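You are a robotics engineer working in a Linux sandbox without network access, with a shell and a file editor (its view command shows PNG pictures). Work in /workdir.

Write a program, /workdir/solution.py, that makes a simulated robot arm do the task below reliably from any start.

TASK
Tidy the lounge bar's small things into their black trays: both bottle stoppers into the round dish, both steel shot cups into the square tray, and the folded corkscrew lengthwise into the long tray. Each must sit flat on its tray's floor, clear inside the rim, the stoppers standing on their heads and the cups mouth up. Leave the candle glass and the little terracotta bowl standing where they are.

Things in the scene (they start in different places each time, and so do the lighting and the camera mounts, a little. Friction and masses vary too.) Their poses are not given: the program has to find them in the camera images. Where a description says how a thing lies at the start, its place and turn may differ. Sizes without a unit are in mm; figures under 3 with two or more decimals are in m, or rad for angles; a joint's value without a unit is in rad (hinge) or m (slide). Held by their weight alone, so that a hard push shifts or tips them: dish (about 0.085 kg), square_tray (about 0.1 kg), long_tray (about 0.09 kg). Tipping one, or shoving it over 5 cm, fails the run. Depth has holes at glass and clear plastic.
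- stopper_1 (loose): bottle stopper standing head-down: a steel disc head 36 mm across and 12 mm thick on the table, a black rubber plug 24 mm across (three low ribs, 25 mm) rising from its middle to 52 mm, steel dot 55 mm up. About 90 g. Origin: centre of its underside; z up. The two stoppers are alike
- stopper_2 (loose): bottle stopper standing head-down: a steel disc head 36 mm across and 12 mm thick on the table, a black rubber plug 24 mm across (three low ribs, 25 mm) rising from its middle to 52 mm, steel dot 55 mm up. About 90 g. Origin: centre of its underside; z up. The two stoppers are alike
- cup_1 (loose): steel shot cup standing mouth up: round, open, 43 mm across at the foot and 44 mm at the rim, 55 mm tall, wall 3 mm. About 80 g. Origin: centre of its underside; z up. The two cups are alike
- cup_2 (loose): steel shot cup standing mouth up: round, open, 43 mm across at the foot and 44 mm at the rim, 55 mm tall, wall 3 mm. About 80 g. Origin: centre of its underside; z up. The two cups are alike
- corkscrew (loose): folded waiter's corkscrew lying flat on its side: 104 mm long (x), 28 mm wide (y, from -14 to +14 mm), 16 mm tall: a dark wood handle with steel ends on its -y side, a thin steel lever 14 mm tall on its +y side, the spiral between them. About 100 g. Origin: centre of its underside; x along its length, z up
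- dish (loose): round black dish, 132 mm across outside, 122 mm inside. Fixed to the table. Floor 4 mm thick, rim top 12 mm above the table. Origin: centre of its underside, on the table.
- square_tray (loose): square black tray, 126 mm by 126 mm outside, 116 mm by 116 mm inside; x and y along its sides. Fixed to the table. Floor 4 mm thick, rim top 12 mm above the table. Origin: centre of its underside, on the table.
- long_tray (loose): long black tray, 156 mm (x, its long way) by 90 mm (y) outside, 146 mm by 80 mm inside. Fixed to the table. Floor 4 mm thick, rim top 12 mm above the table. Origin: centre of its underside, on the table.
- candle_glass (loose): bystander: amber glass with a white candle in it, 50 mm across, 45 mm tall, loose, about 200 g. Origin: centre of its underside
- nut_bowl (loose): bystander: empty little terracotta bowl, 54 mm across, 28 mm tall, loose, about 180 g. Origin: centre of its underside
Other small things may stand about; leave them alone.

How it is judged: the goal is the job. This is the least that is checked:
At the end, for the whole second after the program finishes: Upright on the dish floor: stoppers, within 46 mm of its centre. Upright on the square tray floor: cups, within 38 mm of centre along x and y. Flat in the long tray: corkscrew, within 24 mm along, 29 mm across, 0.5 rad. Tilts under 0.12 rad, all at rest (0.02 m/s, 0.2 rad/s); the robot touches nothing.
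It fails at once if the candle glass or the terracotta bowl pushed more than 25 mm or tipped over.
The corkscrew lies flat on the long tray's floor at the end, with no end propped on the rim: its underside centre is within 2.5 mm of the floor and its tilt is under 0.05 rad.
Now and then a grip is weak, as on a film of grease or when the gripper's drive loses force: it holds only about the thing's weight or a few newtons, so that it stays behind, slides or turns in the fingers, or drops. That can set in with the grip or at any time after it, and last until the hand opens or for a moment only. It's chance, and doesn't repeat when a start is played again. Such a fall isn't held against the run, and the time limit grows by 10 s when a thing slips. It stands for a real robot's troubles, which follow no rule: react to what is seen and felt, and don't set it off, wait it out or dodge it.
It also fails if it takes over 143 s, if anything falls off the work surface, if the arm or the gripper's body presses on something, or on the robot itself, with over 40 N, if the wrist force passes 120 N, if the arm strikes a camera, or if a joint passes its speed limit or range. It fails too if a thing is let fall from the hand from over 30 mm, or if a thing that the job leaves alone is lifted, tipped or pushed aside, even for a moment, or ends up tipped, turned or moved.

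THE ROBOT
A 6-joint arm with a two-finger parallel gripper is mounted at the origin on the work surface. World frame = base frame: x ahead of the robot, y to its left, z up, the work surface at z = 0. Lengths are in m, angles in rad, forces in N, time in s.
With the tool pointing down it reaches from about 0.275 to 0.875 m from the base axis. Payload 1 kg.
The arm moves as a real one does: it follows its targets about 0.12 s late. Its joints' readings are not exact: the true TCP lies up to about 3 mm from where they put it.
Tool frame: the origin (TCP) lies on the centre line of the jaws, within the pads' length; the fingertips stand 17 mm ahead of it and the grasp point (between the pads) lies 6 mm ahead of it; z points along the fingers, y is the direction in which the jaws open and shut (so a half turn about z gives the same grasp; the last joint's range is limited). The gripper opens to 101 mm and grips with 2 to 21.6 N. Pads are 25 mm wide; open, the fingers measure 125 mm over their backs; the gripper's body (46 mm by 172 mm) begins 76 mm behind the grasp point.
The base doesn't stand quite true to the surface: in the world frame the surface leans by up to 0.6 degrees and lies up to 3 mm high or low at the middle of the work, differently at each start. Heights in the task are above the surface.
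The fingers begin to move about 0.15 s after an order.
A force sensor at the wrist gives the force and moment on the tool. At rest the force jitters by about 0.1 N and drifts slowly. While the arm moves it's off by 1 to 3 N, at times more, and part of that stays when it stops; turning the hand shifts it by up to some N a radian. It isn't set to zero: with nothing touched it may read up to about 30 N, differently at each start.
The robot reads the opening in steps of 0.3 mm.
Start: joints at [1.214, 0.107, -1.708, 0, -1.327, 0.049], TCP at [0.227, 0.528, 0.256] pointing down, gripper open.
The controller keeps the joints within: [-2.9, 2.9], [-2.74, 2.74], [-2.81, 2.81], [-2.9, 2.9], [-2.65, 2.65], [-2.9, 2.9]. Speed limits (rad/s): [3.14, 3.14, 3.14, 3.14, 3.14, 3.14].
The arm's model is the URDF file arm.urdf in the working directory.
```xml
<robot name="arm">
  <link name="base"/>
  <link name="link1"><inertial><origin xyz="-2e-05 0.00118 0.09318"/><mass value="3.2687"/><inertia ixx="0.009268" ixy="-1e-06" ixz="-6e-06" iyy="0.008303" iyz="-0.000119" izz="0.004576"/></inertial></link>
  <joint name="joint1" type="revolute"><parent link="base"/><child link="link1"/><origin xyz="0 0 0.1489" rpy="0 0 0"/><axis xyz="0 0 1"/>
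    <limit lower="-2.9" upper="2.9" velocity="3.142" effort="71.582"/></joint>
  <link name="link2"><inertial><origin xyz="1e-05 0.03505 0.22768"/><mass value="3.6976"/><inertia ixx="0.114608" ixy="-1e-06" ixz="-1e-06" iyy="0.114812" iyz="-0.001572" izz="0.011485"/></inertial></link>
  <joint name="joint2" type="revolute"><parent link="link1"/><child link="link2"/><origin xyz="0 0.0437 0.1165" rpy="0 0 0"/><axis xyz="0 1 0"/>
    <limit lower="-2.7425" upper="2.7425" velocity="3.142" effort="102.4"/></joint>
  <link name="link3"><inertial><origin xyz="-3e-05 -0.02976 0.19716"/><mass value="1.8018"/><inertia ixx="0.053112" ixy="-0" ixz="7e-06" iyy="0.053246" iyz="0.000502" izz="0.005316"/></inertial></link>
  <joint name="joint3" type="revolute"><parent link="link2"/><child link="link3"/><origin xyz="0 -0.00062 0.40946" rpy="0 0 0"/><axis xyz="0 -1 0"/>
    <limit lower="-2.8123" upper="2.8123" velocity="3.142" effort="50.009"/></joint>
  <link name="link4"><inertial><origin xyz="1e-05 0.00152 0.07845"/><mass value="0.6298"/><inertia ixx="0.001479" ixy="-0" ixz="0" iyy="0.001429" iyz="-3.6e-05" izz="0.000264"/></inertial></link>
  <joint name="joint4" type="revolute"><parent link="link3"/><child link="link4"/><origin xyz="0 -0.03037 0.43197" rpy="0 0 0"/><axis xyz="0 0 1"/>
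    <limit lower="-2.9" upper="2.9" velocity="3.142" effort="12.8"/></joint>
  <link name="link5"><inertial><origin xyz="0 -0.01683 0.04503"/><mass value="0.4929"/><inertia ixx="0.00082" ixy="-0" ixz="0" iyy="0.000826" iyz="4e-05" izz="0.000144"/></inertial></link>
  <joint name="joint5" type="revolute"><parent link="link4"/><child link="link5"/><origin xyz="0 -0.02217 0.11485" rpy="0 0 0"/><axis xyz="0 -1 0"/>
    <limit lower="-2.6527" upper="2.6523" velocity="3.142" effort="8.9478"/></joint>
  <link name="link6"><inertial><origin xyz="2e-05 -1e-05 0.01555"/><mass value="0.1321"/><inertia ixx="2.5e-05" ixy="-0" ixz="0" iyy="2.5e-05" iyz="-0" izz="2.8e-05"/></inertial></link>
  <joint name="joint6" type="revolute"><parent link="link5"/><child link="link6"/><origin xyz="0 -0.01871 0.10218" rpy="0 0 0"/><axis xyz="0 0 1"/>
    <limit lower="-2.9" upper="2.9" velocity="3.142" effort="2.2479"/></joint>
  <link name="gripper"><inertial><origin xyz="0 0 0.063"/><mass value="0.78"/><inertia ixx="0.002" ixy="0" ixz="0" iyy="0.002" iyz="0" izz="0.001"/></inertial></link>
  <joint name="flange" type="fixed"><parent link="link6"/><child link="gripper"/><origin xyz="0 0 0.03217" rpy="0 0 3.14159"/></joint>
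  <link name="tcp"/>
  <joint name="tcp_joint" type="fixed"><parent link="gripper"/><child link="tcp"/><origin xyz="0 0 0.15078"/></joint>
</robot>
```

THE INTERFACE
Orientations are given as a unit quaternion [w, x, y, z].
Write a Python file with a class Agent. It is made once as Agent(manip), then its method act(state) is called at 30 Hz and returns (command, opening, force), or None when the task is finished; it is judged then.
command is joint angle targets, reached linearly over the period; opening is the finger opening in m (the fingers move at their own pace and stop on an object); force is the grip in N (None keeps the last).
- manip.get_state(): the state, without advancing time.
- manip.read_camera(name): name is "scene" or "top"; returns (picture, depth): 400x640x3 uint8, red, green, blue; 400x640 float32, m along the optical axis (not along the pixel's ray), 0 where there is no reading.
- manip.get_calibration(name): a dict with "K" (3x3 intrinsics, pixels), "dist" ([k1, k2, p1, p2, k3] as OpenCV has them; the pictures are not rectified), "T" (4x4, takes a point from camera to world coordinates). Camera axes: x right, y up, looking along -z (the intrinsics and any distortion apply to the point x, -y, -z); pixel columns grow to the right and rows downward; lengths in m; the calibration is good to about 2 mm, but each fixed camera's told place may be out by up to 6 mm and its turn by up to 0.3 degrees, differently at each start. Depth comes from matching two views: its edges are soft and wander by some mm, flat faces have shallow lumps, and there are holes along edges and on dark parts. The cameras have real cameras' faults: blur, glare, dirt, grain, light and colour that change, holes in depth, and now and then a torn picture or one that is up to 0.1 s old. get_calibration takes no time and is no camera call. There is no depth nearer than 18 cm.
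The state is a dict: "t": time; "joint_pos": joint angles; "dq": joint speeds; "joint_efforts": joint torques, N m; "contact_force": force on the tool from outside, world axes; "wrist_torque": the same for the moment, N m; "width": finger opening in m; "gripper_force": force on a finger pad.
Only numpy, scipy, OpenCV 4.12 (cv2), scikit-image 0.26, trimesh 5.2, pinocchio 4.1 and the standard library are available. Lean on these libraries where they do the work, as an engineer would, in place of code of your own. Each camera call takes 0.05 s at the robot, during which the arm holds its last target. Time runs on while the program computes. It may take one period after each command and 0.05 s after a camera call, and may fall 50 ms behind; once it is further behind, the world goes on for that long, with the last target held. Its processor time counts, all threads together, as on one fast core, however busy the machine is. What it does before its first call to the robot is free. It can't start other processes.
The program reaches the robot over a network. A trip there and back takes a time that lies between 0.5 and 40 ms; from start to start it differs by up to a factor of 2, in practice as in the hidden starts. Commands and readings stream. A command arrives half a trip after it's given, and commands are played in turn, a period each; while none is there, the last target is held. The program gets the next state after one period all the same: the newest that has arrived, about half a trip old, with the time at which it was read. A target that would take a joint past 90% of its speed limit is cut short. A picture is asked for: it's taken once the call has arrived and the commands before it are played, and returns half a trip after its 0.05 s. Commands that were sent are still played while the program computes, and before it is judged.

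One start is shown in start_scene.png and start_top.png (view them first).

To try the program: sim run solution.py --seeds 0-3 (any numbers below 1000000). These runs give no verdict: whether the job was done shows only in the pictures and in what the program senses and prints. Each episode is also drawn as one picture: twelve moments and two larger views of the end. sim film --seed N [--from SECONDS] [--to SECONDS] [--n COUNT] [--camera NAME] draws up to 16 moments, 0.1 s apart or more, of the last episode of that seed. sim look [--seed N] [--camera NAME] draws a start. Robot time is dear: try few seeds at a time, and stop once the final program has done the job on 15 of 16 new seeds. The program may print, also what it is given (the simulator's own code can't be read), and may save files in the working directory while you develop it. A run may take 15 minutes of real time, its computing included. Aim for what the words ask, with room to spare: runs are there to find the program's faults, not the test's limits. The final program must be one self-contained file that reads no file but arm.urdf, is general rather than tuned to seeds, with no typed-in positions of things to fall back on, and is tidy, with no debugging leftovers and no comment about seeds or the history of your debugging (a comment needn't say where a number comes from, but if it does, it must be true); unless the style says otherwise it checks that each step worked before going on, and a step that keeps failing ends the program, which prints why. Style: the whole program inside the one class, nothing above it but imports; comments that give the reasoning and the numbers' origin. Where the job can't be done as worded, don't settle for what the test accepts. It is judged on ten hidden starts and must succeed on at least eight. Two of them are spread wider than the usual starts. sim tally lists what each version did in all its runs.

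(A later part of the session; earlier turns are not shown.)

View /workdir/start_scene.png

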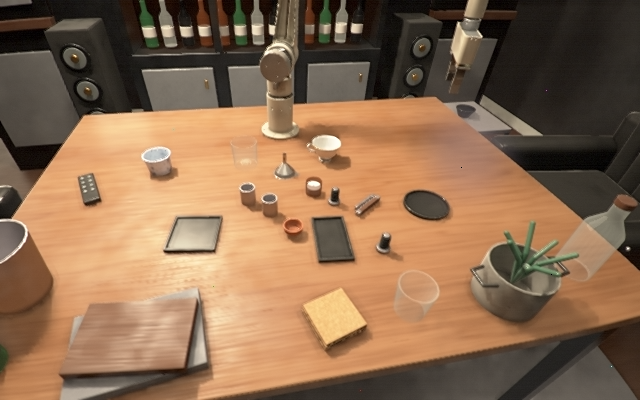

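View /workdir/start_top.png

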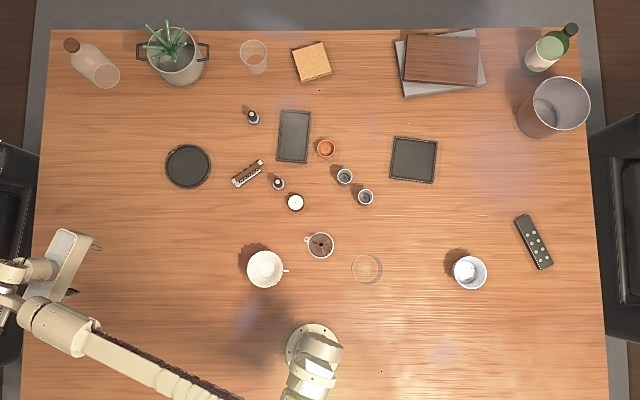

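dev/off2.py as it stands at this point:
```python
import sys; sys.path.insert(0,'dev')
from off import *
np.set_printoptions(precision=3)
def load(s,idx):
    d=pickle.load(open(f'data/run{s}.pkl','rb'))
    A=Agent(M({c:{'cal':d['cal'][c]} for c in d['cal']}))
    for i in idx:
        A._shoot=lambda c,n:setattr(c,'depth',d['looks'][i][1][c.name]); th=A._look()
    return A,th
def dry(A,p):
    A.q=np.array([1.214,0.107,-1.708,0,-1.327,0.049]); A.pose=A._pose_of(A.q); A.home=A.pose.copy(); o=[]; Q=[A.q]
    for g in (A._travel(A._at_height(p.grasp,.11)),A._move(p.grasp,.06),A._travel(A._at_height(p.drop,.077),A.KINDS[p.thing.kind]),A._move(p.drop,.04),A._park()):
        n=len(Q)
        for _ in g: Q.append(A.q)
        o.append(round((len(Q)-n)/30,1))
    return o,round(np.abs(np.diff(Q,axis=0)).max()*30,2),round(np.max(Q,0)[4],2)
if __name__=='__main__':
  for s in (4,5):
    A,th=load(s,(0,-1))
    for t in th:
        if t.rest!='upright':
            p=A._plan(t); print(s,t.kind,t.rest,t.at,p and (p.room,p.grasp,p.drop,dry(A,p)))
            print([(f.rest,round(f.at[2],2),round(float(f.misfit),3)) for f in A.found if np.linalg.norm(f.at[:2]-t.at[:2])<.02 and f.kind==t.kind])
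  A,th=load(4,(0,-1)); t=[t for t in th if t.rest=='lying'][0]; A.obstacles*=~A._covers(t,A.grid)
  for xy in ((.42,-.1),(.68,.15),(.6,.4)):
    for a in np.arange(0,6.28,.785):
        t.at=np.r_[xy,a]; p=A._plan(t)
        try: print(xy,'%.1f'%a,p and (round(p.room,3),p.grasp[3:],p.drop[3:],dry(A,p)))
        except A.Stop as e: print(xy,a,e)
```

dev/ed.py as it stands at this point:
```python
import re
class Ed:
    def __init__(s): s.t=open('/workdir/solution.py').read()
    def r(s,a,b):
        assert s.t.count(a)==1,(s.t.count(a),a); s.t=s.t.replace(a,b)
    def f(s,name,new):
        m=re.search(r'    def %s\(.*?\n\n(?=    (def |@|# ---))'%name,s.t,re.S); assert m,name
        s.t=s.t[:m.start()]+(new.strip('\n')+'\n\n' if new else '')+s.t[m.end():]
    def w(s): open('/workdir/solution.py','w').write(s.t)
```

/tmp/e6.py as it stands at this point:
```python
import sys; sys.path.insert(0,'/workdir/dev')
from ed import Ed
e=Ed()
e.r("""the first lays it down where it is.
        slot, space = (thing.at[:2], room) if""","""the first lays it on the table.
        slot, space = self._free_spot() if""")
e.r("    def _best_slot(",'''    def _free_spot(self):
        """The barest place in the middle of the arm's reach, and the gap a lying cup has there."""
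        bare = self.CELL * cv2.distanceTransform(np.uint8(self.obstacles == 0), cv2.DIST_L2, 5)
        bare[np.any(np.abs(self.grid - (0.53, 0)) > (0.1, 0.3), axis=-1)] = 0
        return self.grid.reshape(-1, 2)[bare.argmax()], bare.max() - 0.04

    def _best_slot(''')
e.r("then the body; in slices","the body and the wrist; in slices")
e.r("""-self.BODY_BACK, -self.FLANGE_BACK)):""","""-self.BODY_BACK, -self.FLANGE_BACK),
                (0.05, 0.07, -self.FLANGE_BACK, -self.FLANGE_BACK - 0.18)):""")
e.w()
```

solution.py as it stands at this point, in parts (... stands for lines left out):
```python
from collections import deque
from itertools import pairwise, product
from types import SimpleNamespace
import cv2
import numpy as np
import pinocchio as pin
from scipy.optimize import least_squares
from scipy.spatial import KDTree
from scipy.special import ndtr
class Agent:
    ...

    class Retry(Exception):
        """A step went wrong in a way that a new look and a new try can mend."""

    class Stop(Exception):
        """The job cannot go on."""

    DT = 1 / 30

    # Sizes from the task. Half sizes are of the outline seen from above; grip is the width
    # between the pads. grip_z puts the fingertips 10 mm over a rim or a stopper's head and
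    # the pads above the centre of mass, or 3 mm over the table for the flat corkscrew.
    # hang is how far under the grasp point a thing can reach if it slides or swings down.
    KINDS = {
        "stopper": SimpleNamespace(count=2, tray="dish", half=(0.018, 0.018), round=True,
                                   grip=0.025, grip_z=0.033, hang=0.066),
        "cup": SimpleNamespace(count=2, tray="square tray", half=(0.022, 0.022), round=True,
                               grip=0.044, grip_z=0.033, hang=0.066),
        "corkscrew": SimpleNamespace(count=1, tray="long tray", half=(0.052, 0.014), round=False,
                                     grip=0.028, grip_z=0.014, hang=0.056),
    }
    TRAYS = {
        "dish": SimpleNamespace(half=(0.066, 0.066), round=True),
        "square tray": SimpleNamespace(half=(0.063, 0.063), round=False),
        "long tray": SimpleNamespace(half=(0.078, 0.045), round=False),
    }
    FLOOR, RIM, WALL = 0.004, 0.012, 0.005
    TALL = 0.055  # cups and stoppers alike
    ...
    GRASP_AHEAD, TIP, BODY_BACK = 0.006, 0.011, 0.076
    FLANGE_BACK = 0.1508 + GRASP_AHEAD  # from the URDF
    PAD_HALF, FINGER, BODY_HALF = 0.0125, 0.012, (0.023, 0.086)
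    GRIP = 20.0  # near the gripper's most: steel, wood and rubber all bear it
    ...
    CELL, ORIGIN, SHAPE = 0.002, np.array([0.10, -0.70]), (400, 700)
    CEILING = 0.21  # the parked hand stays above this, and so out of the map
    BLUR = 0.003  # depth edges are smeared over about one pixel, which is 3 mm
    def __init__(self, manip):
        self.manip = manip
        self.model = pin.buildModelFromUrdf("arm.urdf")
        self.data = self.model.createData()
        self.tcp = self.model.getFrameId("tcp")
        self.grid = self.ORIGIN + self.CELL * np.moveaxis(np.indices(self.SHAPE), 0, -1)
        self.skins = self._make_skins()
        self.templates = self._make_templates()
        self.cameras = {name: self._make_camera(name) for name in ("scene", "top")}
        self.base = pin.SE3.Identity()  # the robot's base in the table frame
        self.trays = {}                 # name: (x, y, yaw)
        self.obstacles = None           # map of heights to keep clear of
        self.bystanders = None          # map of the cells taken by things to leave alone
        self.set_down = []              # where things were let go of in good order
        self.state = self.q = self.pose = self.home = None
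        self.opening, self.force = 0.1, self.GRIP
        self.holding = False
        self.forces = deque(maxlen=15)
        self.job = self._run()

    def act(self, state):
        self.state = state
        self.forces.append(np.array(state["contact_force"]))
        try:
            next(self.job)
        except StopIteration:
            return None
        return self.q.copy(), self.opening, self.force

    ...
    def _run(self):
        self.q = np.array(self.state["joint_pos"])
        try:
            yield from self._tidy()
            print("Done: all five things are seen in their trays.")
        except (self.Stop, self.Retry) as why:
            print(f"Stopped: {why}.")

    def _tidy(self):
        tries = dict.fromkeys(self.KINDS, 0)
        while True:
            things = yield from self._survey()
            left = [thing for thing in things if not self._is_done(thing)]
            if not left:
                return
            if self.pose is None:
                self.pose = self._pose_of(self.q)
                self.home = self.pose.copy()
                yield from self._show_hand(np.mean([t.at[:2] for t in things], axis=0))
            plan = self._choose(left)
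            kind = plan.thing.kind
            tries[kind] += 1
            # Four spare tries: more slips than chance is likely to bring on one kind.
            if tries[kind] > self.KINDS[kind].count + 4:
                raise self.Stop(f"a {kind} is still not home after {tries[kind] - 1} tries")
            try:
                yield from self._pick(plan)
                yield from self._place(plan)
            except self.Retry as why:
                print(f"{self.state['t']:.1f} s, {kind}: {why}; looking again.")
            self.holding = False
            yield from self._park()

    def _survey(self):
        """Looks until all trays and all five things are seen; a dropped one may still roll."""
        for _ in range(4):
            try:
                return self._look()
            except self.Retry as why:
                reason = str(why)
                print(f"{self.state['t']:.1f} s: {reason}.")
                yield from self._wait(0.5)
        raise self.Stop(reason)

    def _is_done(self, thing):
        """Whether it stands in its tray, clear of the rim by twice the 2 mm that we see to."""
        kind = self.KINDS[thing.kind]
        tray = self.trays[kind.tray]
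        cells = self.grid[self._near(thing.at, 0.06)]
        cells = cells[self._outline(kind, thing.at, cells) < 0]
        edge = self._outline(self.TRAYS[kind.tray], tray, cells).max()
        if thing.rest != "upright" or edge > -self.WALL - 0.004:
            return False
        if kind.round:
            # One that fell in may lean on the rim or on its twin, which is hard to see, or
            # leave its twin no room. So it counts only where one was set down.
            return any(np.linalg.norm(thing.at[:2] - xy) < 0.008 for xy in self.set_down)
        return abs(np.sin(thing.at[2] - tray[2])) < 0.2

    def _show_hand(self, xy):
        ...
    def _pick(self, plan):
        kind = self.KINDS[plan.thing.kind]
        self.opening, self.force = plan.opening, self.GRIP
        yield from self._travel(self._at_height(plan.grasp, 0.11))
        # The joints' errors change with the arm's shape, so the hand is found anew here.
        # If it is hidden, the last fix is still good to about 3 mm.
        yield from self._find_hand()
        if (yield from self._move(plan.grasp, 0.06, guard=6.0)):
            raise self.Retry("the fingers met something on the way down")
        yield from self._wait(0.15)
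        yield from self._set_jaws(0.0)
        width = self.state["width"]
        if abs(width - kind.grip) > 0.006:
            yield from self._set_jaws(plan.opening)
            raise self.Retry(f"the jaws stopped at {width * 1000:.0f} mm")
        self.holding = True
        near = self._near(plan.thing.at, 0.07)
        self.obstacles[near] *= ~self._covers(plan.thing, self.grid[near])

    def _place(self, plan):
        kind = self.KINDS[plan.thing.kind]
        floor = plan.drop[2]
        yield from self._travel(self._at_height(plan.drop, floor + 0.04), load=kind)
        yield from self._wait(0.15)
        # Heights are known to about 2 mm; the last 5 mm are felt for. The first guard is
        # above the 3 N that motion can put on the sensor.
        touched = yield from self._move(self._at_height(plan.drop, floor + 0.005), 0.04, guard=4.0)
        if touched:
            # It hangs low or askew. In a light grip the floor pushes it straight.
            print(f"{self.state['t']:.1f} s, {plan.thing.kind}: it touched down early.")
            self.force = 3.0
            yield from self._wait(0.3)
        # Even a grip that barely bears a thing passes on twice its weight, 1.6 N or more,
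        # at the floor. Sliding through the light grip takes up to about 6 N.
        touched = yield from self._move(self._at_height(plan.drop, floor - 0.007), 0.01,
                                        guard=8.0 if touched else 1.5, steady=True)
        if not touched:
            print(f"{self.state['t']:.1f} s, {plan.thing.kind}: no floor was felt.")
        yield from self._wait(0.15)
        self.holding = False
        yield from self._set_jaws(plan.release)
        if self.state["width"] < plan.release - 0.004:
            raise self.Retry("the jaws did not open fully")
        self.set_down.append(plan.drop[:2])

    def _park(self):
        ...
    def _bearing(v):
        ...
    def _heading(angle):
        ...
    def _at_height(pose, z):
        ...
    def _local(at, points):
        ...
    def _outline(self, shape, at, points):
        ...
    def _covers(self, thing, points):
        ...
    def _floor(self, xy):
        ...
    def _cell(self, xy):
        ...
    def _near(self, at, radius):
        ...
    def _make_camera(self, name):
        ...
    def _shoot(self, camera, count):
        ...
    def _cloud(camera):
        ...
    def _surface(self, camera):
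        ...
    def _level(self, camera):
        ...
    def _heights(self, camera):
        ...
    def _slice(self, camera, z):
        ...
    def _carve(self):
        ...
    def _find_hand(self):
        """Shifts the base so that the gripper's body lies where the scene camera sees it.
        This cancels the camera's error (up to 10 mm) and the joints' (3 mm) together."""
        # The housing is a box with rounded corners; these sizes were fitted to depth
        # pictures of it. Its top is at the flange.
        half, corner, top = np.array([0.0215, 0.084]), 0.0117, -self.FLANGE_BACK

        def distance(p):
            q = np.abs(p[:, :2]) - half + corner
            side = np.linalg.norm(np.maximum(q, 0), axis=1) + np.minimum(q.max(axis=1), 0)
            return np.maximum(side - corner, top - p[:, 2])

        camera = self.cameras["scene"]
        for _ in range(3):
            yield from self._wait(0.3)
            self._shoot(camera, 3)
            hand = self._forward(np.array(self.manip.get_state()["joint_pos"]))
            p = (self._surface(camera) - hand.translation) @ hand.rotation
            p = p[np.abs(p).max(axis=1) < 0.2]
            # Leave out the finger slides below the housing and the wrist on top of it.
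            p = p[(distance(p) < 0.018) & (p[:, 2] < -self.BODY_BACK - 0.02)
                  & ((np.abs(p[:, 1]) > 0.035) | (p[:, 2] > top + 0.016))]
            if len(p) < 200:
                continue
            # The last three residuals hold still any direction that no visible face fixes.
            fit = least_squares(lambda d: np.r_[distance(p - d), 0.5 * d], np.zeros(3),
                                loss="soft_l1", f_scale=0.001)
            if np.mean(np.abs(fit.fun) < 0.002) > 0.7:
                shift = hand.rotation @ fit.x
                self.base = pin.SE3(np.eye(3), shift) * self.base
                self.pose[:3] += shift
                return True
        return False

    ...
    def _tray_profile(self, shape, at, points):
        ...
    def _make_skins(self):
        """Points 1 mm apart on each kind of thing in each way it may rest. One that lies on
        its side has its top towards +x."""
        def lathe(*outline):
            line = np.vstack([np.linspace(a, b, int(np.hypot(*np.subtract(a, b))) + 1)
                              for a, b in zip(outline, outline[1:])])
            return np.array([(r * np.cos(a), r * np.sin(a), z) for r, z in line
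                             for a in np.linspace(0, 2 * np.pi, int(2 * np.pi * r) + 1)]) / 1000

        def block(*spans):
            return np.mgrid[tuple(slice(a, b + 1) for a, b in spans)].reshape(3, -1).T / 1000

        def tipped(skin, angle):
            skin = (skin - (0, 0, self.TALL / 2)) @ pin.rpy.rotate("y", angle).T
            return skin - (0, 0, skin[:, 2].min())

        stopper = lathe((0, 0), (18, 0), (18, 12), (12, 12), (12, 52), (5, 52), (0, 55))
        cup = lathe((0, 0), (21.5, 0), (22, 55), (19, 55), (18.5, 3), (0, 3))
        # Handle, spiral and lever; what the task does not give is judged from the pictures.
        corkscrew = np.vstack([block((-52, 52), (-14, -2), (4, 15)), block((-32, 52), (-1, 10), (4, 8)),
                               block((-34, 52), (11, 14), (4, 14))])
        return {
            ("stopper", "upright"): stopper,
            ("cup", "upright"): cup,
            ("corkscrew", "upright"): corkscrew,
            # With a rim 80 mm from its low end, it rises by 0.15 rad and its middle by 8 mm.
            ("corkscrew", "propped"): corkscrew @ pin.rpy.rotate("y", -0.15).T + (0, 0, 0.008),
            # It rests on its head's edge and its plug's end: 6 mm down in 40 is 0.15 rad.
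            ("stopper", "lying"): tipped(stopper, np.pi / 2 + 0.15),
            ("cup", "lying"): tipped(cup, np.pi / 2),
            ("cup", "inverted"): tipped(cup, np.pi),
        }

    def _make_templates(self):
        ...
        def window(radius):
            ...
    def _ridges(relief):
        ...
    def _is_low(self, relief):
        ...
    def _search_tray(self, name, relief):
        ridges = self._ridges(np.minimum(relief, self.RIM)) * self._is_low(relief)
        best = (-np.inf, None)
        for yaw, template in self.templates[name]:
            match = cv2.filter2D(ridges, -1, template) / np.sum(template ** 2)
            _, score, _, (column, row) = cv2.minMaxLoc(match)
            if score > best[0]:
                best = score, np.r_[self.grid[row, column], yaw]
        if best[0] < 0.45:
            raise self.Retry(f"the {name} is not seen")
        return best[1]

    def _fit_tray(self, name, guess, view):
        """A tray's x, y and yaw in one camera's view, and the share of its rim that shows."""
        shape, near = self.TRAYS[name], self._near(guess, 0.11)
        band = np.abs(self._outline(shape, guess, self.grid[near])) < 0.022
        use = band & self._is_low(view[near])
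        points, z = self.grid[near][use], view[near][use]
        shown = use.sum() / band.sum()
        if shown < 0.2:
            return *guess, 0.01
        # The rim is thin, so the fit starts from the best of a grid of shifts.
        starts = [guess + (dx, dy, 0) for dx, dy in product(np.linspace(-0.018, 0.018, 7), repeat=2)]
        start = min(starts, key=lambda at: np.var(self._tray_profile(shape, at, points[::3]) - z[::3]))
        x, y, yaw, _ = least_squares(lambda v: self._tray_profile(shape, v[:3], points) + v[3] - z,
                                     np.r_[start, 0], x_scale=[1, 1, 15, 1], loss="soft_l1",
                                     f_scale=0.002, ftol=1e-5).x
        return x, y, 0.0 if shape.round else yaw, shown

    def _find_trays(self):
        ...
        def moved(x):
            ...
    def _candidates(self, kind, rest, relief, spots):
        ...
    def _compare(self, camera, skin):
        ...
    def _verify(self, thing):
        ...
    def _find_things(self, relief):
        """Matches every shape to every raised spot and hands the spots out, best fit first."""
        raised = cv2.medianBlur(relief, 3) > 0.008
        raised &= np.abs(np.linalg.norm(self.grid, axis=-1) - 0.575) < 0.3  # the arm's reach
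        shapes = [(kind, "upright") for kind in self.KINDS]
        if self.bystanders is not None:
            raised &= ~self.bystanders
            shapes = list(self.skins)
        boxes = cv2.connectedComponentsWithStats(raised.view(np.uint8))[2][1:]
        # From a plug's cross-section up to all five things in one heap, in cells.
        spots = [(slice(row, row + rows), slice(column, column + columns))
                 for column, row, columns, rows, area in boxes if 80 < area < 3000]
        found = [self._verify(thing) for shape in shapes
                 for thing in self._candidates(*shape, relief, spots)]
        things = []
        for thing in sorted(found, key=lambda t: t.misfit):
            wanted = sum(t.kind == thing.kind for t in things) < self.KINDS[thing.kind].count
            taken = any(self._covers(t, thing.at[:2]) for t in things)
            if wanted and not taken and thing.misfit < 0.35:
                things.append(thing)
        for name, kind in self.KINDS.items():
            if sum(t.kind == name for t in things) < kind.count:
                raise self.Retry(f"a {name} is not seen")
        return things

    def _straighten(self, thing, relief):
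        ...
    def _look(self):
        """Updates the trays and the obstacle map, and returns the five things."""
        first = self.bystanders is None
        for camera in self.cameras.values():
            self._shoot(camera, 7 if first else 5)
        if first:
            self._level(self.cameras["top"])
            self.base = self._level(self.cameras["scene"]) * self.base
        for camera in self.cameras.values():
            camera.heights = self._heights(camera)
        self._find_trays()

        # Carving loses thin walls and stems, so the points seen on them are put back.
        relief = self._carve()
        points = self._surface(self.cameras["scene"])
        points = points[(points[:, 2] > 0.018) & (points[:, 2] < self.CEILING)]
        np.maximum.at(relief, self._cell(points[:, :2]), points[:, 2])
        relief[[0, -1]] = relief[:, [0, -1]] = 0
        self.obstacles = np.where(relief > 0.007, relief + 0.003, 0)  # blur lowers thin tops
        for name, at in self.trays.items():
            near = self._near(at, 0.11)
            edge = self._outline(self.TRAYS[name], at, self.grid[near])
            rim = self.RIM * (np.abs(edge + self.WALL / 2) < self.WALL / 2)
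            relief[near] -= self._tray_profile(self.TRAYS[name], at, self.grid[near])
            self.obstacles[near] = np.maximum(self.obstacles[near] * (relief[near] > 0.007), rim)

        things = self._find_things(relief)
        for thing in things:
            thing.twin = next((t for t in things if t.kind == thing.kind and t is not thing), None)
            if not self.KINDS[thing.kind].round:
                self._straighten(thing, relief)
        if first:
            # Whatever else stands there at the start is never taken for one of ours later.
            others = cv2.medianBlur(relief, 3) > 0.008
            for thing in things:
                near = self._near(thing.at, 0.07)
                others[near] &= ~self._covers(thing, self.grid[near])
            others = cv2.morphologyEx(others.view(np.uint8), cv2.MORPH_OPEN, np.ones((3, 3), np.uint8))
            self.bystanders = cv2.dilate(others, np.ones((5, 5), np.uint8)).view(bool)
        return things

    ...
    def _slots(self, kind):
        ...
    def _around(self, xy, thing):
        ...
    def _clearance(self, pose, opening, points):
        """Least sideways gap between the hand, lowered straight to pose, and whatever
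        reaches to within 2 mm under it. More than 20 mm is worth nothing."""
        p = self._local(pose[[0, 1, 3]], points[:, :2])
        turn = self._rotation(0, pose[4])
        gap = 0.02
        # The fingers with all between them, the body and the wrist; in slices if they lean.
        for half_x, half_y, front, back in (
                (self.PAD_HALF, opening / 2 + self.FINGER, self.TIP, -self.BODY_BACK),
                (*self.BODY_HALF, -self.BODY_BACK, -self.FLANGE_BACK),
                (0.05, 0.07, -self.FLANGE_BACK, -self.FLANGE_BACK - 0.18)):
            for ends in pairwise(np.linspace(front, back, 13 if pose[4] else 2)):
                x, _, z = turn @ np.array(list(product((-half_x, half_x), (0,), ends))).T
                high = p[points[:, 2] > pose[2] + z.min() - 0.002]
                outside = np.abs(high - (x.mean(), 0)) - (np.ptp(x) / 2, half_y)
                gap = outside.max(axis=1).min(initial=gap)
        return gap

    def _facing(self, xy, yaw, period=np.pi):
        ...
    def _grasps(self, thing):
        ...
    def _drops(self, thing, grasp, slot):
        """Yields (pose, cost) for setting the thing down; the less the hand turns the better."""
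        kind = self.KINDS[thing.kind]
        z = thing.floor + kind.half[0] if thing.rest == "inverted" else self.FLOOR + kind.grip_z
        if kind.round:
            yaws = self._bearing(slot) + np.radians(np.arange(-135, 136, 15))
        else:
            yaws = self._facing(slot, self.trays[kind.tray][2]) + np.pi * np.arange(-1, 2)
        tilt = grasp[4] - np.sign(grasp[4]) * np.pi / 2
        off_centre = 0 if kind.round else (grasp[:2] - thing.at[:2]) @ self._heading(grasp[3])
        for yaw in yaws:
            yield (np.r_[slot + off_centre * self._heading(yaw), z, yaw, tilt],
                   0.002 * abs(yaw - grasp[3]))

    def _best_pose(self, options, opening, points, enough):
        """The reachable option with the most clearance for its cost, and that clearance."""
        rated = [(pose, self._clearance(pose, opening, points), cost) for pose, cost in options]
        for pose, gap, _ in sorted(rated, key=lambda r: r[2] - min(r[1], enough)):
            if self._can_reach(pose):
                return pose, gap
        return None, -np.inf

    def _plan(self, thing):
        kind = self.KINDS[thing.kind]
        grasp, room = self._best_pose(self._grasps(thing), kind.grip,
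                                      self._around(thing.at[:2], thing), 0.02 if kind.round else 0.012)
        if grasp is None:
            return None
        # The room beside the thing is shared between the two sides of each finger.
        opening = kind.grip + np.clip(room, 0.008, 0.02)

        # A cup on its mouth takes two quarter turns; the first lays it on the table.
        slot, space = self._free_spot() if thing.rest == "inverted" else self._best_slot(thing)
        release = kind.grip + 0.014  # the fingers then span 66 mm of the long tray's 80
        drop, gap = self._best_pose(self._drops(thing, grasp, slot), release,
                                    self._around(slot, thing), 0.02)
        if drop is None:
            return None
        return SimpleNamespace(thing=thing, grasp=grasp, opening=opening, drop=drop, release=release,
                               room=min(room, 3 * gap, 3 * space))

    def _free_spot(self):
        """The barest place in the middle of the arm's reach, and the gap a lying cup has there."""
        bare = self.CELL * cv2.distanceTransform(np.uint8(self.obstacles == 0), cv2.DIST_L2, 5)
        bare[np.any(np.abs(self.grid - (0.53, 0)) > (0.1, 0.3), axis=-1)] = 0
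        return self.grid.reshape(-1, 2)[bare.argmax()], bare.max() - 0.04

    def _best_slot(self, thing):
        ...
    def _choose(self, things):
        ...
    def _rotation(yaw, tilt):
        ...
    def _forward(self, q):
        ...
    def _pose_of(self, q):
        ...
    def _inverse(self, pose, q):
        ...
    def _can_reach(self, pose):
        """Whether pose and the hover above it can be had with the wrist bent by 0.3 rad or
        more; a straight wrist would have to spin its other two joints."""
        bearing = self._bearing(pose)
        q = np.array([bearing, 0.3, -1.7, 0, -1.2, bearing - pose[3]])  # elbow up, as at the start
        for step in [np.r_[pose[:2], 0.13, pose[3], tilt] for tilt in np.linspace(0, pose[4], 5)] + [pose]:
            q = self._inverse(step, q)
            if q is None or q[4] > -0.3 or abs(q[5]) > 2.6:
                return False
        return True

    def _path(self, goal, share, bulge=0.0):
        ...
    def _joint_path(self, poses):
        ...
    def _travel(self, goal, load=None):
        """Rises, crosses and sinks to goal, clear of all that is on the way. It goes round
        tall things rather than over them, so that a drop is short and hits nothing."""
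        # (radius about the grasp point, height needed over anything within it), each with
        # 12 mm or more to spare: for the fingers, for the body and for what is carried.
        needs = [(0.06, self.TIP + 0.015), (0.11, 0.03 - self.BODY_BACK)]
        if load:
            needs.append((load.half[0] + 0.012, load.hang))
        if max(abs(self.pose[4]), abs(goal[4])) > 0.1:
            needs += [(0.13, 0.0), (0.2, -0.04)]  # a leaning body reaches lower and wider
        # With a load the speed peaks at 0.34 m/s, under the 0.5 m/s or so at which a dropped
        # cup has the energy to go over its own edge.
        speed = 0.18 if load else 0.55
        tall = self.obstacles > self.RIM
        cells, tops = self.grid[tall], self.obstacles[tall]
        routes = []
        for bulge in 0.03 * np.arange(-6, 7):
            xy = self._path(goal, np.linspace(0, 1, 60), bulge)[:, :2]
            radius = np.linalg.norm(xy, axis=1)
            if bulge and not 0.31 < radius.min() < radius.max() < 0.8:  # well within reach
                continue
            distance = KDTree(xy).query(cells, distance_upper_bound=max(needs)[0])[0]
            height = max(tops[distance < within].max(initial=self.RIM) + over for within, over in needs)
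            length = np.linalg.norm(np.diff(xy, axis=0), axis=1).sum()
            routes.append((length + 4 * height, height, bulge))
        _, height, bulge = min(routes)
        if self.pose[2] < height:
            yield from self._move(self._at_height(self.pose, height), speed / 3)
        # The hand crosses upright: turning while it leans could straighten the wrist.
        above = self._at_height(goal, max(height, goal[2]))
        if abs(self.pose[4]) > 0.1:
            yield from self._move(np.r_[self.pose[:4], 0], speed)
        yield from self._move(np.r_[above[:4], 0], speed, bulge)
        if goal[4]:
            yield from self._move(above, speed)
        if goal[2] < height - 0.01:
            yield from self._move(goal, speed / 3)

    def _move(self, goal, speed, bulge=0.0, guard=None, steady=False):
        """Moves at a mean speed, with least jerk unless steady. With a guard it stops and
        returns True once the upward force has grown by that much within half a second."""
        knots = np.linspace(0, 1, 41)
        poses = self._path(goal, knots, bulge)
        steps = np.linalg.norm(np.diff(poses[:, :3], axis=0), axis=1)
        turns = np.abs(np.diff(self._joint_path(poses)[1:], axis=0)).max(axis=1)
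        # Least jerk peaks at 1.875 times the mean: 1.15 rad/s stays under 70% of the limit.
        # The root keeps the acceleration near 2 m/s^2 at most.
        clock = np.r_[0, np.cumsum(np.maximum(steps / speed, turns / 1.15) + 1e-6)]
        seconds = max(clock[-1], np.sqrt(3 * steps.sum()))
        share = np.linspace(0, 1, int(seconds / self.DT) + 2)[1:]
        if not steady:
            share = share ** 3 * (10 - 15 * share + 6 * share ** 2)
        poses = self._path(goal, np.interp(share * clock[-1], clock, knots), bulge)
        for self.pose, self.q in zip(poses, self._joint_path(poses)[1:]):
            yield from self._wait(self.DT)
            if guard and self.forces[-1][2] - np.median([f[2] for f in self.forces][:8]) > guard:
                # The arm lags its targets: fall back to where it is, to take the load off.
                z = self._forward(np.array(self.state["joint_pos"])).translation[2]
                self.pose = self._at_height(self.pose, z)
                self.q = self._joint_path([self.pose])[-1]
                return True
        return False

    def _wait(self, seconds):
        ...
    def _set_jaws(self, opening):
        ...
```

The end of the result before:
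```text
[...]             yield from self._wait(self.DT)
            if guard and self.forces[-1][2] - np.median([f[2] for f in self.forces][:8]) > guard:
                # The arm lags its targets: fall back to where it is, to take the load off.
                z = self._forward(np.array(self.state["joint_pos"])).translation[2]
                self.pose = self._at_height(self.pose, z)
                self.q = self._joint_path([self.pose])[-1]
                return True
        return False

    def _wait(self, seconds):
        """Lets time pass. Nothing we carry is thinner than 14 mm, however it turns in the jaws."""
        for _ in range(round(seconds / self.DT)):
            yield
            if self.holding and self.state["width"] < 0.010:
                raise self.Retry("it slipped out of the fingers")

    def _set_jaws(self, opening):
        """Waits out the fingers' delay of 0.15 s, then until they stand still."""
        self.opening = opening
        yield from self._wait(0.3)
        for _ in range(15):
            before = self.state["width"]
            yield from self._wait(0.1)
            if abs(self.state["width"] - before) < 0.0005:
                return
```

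```bash
cd /workdir; cat > dev/off3.py <<'E'
import sys; sys.path.insert(0,'dev')
from off2 import *
for s in (4,5,8,9,10,11):
    o=Agent._straighten; rec=[]
    def st(self,t,r): a=t.at.copy(); B._straighten(self,t,r); rec.append((a,t.at.copy(),self.trays['long tray']))
    Agent._straighten=st
    A,th=load(s,(0,)); t=[t for t in th if t.kind=='corkscrew'][0]; p=A._plan(t)
    if s==4:
        P=A._around(t.at[:2],t)
        for lo,hi in ((0,.05),(.05,.1),(.1,.15),(.15,.3)): print(lo,hi,A._clearance(p.grasp,.028,P[(P[:,2]>lo)&(P[:,2]<=hi)]))
        print((A.obstacles[A._near(np.r_[.84,.17],.075)][::4,::4]*1e3).astype(int))
    r0=A._local(p.grasp[[0,1,3]],rec[0][0][:2])*np.sign(np.cos(p.drop[3]-rec[0][2][2]))
    A,th=load(s,(0,-1)); a,b,tr=rec[-1]
    print(s,'render-in-hand',r0*1e3,'end render',A._local(tr,a[:2])*1e3,'end box',A._local(tr,b[:2])*1e3)
E
OMP_NUM_THREADS=1 python dev/off3.py
```

```text
0 0.05 0.02
0.05 0.1 0.009036742546364246
0.1 0.15 0.018629426729334417
0.15 0.3 0.02
[[  0   0   0   0   0   0   0   0   0   0   0   0   0   0   0   0   0   0   0]
 [  0   0   0   0   0   0   0   0   0   0   0   0   0   0   0   0   0   0   0]
 [  0   0   0   0   0   0   0   0   0  66  73   0   0   0   0   0   0   0   0]
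 [  0   0   0   0   0   0   0   0  73  73  73  73   0   0   0   0   0   0   0]
 [  0   0   0   0   0   0   0  75  88  88  88  88  88   0   0   0   0   0   0]
 [  0   0   0   0   0   0   0 104  88  88  88  88  88  88   0   0   0   0   0]
 [  0   0   0   0   0   0 104  88  73  73  63  73 104  88   0   0   0   0   0]
 [  0   0   0   0   0 119 119 119  60  51 119 119 104 104  88   0   0   0   0]
 [  0   0   0   0   0 135 135 135 135 135 119 119 104 104  88  88   0   0   0]
 [  0   0   0   0   0 135 135 135 135 135 135 119 119 104  88  88   0   0   0]
 [  0   0   0   0   0 119 150 150 150 135 135 119 119 104 104  88   0   0   0]
 [  0   0   0   0   0 104 119 135 135 135 135 135 119 104  88   0   0   0   0]
 [  0   0   0   0   0  73 104 119 119 119 119 119 119 104   0   0   0   0   0]
 [  0   0   0   0   0  38  73  88 104 104 104 104 104   0   0   0   0   0   0]
 [  0   0   0   0   0   0  57  73  88  88  88  88   0   0   0   0   0   0   0]
 [  0   0   0   0   0   0   0  58  66  73  66   0   0   0   0   0   0   0   0]
 [  0   0   0   0   0   0   0   0  51   0   0   0   0   0   0   0   0   0   0]]
4 render-in-hand [ 0.1   -0.072] end render [-8.975 -0.592] end box [-6.768 -0.015]
5 render-in-hand [ 0.395 -0.19 ] end render [ 4.124 -0.032] end box [ 5.401 -1.785]
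8 render-in-hand [-0.115  1.513] end render [-1.966 -0.983] end box [-2.388 -2.285]
9 render-in-hand [-2.248  0.571] end render [ 0.506 -1.534] end box [-0.055 -2.227]
10 render-in-hand [0.332 0.281] end render [-0.497  0.555] end box [-0.428  0.324]
11 render-in-hand [2.714 0.687] end render [-1.869 -0.01 ] end box [-1.091 -0.456]
```

```bash
cd /workdir; cat > /tmp/e7.py <<'E'
import sys; sys.path.insert(0,'/workdir/dev')
from ed import Ed
e=Ed()
e.r('''clear of the rim by twice the 2 mm that we see to."""''','''seen at least 4 mm (two cells) clear of the rim."""''')
e.r("camera's error (up to 10 mm)","camera's error (up to about 10 mm)")
e.r("""        This cancels the camera's error (up to about 10 mm) and the joints' (3 mm) together.""","""        This cancels both the camera's error (up to about 10 mm) and the joints' (3 mm).""")
e.r("except (self.Stop, self.Retry) as why","except self.Stop as why")
a=e.t.index("        touched = yield from self._move(self._at_height(plan.drop, floor + 0.005)"); b=e.t.index("        yield from self._wait(0.15)\n        self.holding = False")
e.t=e.t[:a]+'''        early = yield from self._move(self._at_height(plan.drop, floor + 0.005), 0.04, guard=4.0)
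        if early:
            # It hangs low or askew. In a light grip the floor pushes it straight.
            self._report(f"the {plan.thing.kind} touched down early")
            self.force = 3.0
            yield from self._wait(0.3)
        # Even a grip that barely bears a thing shows twice its weight, about 1.6 N or more,
        # at the floor. The light grip slides at 2 pads x 3 N if the friction is about 1.
        touched = yield from self._move(self._at_height(plan.drop, floor - 0.007), 0.01,
                                        guard=8.0 if early else 1.5, steady=True)
        if not (early or touched):
            # It is too low to fall far; the next look tells how it stands.
            self._report(f"no floor was felt under the {plan.thing.kind}")
'''+e.t[b:]
e.r('''print(f"{self.state['t']:.1f} s, {kind}: {why}; looking again.")''','''self._report(f"moving a {kind} failed: {why}")''')
e.r('''print(f"{self.state['t']:.1f} s: {reason}.")''','''self._report(reason)''')
e.r("    def _tidy(self):",'''    def _report(self, trouble):
        print(f"{self.state['t']:.1f} s: {trouble}.")

    def _tidy(self):''')
a=e.t.index("        grasp, room = self._best_pose("); b=e.t.index("        # A cup on its mouth")
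e.t=e.t[:a]+'''        points = self._around(thing.at[:2], thing)
        grasp, room = self._best_pose(self._grasps(thing), kind.grip, points,
                                      0.02 if kind.round else 0.012)
        if grasp is None:
            return None
        # Open as wide as leaves each finger no less room behind it than towards the thing.
        spare = next((each for each in (0.010, 0.008, 0.006)
                      if self._clearance(grasp, kind.grip + 2 * each, points) >= each), 0.004)
        opening = kind.grip + 2 * spare

'''+e.t[b:]
e.r("""        return SimpleNamespace(thing=thing, grasp=grasp, opening=opening, drop=drop, release=release,
                               room=min(room, 3 * gap, 3 * space))""","""        # Gaps in a tray are small by design: 4 mm there counts as much as 12 mm at the grasp.
        return SimpleNamespace(thing=thing, grasp=grasp, opening=opening, drop=drop,
                               release=release, room=min(room, 3 * gap, 3 * space))""")
e.r("    def _plan(self, thing):\n",'    def _plan(self, thing):\n        """Where to take a thing and where to put it; None if either is out of reach."""\n')
e.r("z = thing.floor + kind.half[0] if","z = kind.half[0] if")
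e.r("bare[np.any(np.abs(self.grid - (0.53, 0)) > (0.1, 0.3), axis=-1)] = 0","bare[np.any(np.abs(self.grid - (np.mean(self.REACH), 0)) > (0.1, 0.25), axis=-1)] = 0")
e.r("        raised &= np.abs(np.linalg.norm(self.grid, axis=-1) - 0.575) < 0.3  # the arm's reach\n","        radius = np.linalg.norm(self.grid, axis=-1)\n        raised &= (self.REACH[0] < radius) & (radius < self.REACH[1])\n")
e.r("    DT = 1 / 30\n","    DT = 1 / 30\n    REACH = 0.275, 0.875  # from the task, with the tool pointing down\n")
e.r("        if best[0] < 0.45:","        # A perfect match is 1; real trays measured 0.65 to 0.9.\n        if best[0] < 0.45:")
e.r("            if wanted and not taken and","            # Right shapes measured 0.02 to 0.15; the limit leaves slack for one that leans.\n            if wanted and not taken and")
e.r("""        # The fingers with all between them, the body and the wrist; in slices if they lean.
""","""        # Boxes for the fingers with all between them, the body and (a generous guess) the
        # wrist; in slices if they lean.
""")
e.r("""        for self.pose, self.q in zip(poses, self._joint_path(poses)[1:]):
""","""        for pose, q in zip(poses, self._joint_path(poses)[1:]):
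            self.pose, self.q = pose, q
""")
e.r("self.forces.append(np.array(state[\"contact_force\"]))","self.lift.append(state[\"contact_force\"][2])")
e.r("self.forces = deque(maxlen=15)","self.lift = deque(maxlen=15)    # the upward force on the tool over the last 0.5 s")
e.r("self.forces[-1][2] - np.median([f[2] for f in self.forces][:8])","self.lift[-1] - np.median(list(self.lift)[:8])")
e.r("""        for step in [np.r_[pose[:2], 0.13, pose[3], tilt] for tilt in np.linspace(0, pose[4], 5)] + [pose]:
""","""        hovers = [np.r_[pose[:2], 0.13, pose[3], tilt] for tilt in np.linspace(0, pose[4], 5)]
        for step in (*hovers, pose):
""")
e.r("""(4, 15)), block((-32, 52)""","""(4, 15)),
                               block((-32, 52)""")
e.r("""        starts = [guess + (dx, dy, 0) for dx, dy in product(np.linspace(-0.018, 0.018, 7), repeat=2)]
        start = min(starts, key=lambda""","""        shifts = product(np.linspace(-0.018, 0.018, 7), repeat=2)
        start = min((guess + (dx, dy, 0) for dx, dy in shifts),
                    key=lambda""")
e.r("""            others = cv2.morphologyEx(others.view(np.uint8), cv2.MORPH_OPEN, np.ones((3, 3), np.uint8))
            self.bystanders = cv2.dilate(others, np.ones((5, 5), np.uint8))""","""            others = cv2.erode(others.view(np.uint8), np.ones((3, 3), np.uint8))  # drops specks
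            self.bystanders = cv2.dilate(others, np.ones((7, 7), np.uint8))""")
e.r("            routes.append((length + 4 * height, height, bulge))","            routes.append((length + 4 * height, height, bulge))  # 4 cm of detour per cm lower")
e.w()
E
python /tmp/e7.py; awk 'length>100{print FILENAME": "FNR}' solution.py; OMP_NUM_THREADS=1 python dev/off.py | grep -c room
cat > dev/fin.sh <<'E'
cd /workdir; sim run solution.py --seeds $1 | tee /tmp/o.txt | grep -v drawn; cat /tmp/o.txt >> dev/final.log
python - <<'P'
import re,cv2,numpy as np
R=[]
for s,f in re.findall(r'seed (\d+) drawn, picture: (\S+)',open('/tmp/o.txt').read()):
    im=cv2.imread(f); im=cv2.resize(np.hstack([im[790:1020,70:560],im[830:1060,650:1140]]),None,fx=2,fy=2,interpolation=cv2.INTER_CUBIC)
    cv2.putText(im,s,(4,24),0,.8,(255,255,255),2); R.append(im)
cv2.imwrite('pics/ends.png',np.vstack(R))
P
E
bash dev/fin.sh 100-103
```

View /workdir/pics/ends.png

```text
solution.py: 496
solution.py: 504
solution.py: 522
solution.py: 789
solution.py: 792
solution.py: 800
solution.py: 812
solution.py: 883
60
seed 100: ran (82.03 s, 7.54 s of it while the program computed)
  peaks (forces smoothed over 0.04 s; joint_speed as a share of its limit): {'wrist_N': 2.36, 'joint_speed': 0.68}
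  printed:
    61.8 s: moving a stopper failed: it slipped out of the fingers.
    Done: all five things are seen in their trays.
seed 101: ran (80.8 s, 7.02 s of it while the program computed)
  peaks (forces smoothed over 0.04 s; joint_speed as a share of its limit): {'wrist_N': 2.77, 'joint_speed': 0.67}
  printed:
    47.2 s: moving a stopper failed: it slipped out of the fingers.
    Done: all five things are seen in their trays.
seed 102: ran (71.97 s, 6.33 s of it while the program computed)
  peaks (forces smoothed over 0.04 s; joint_speed as a share of its limit): {'wrist_N': 1.97, 'joint_speed': 0.67}
  printed:
    Done: all five things are seen in their trays.
seed 103: ran (72.98 s, 6.17 s of it while the program computed)
  peaks (forces smoothed over 0.04 s; joint_speed as a share of its limit): {'wrist_N': 2.31, 'joint_speed': 0.67}
  printed:
    Done: all five things are seen in their trays.
4 run
```

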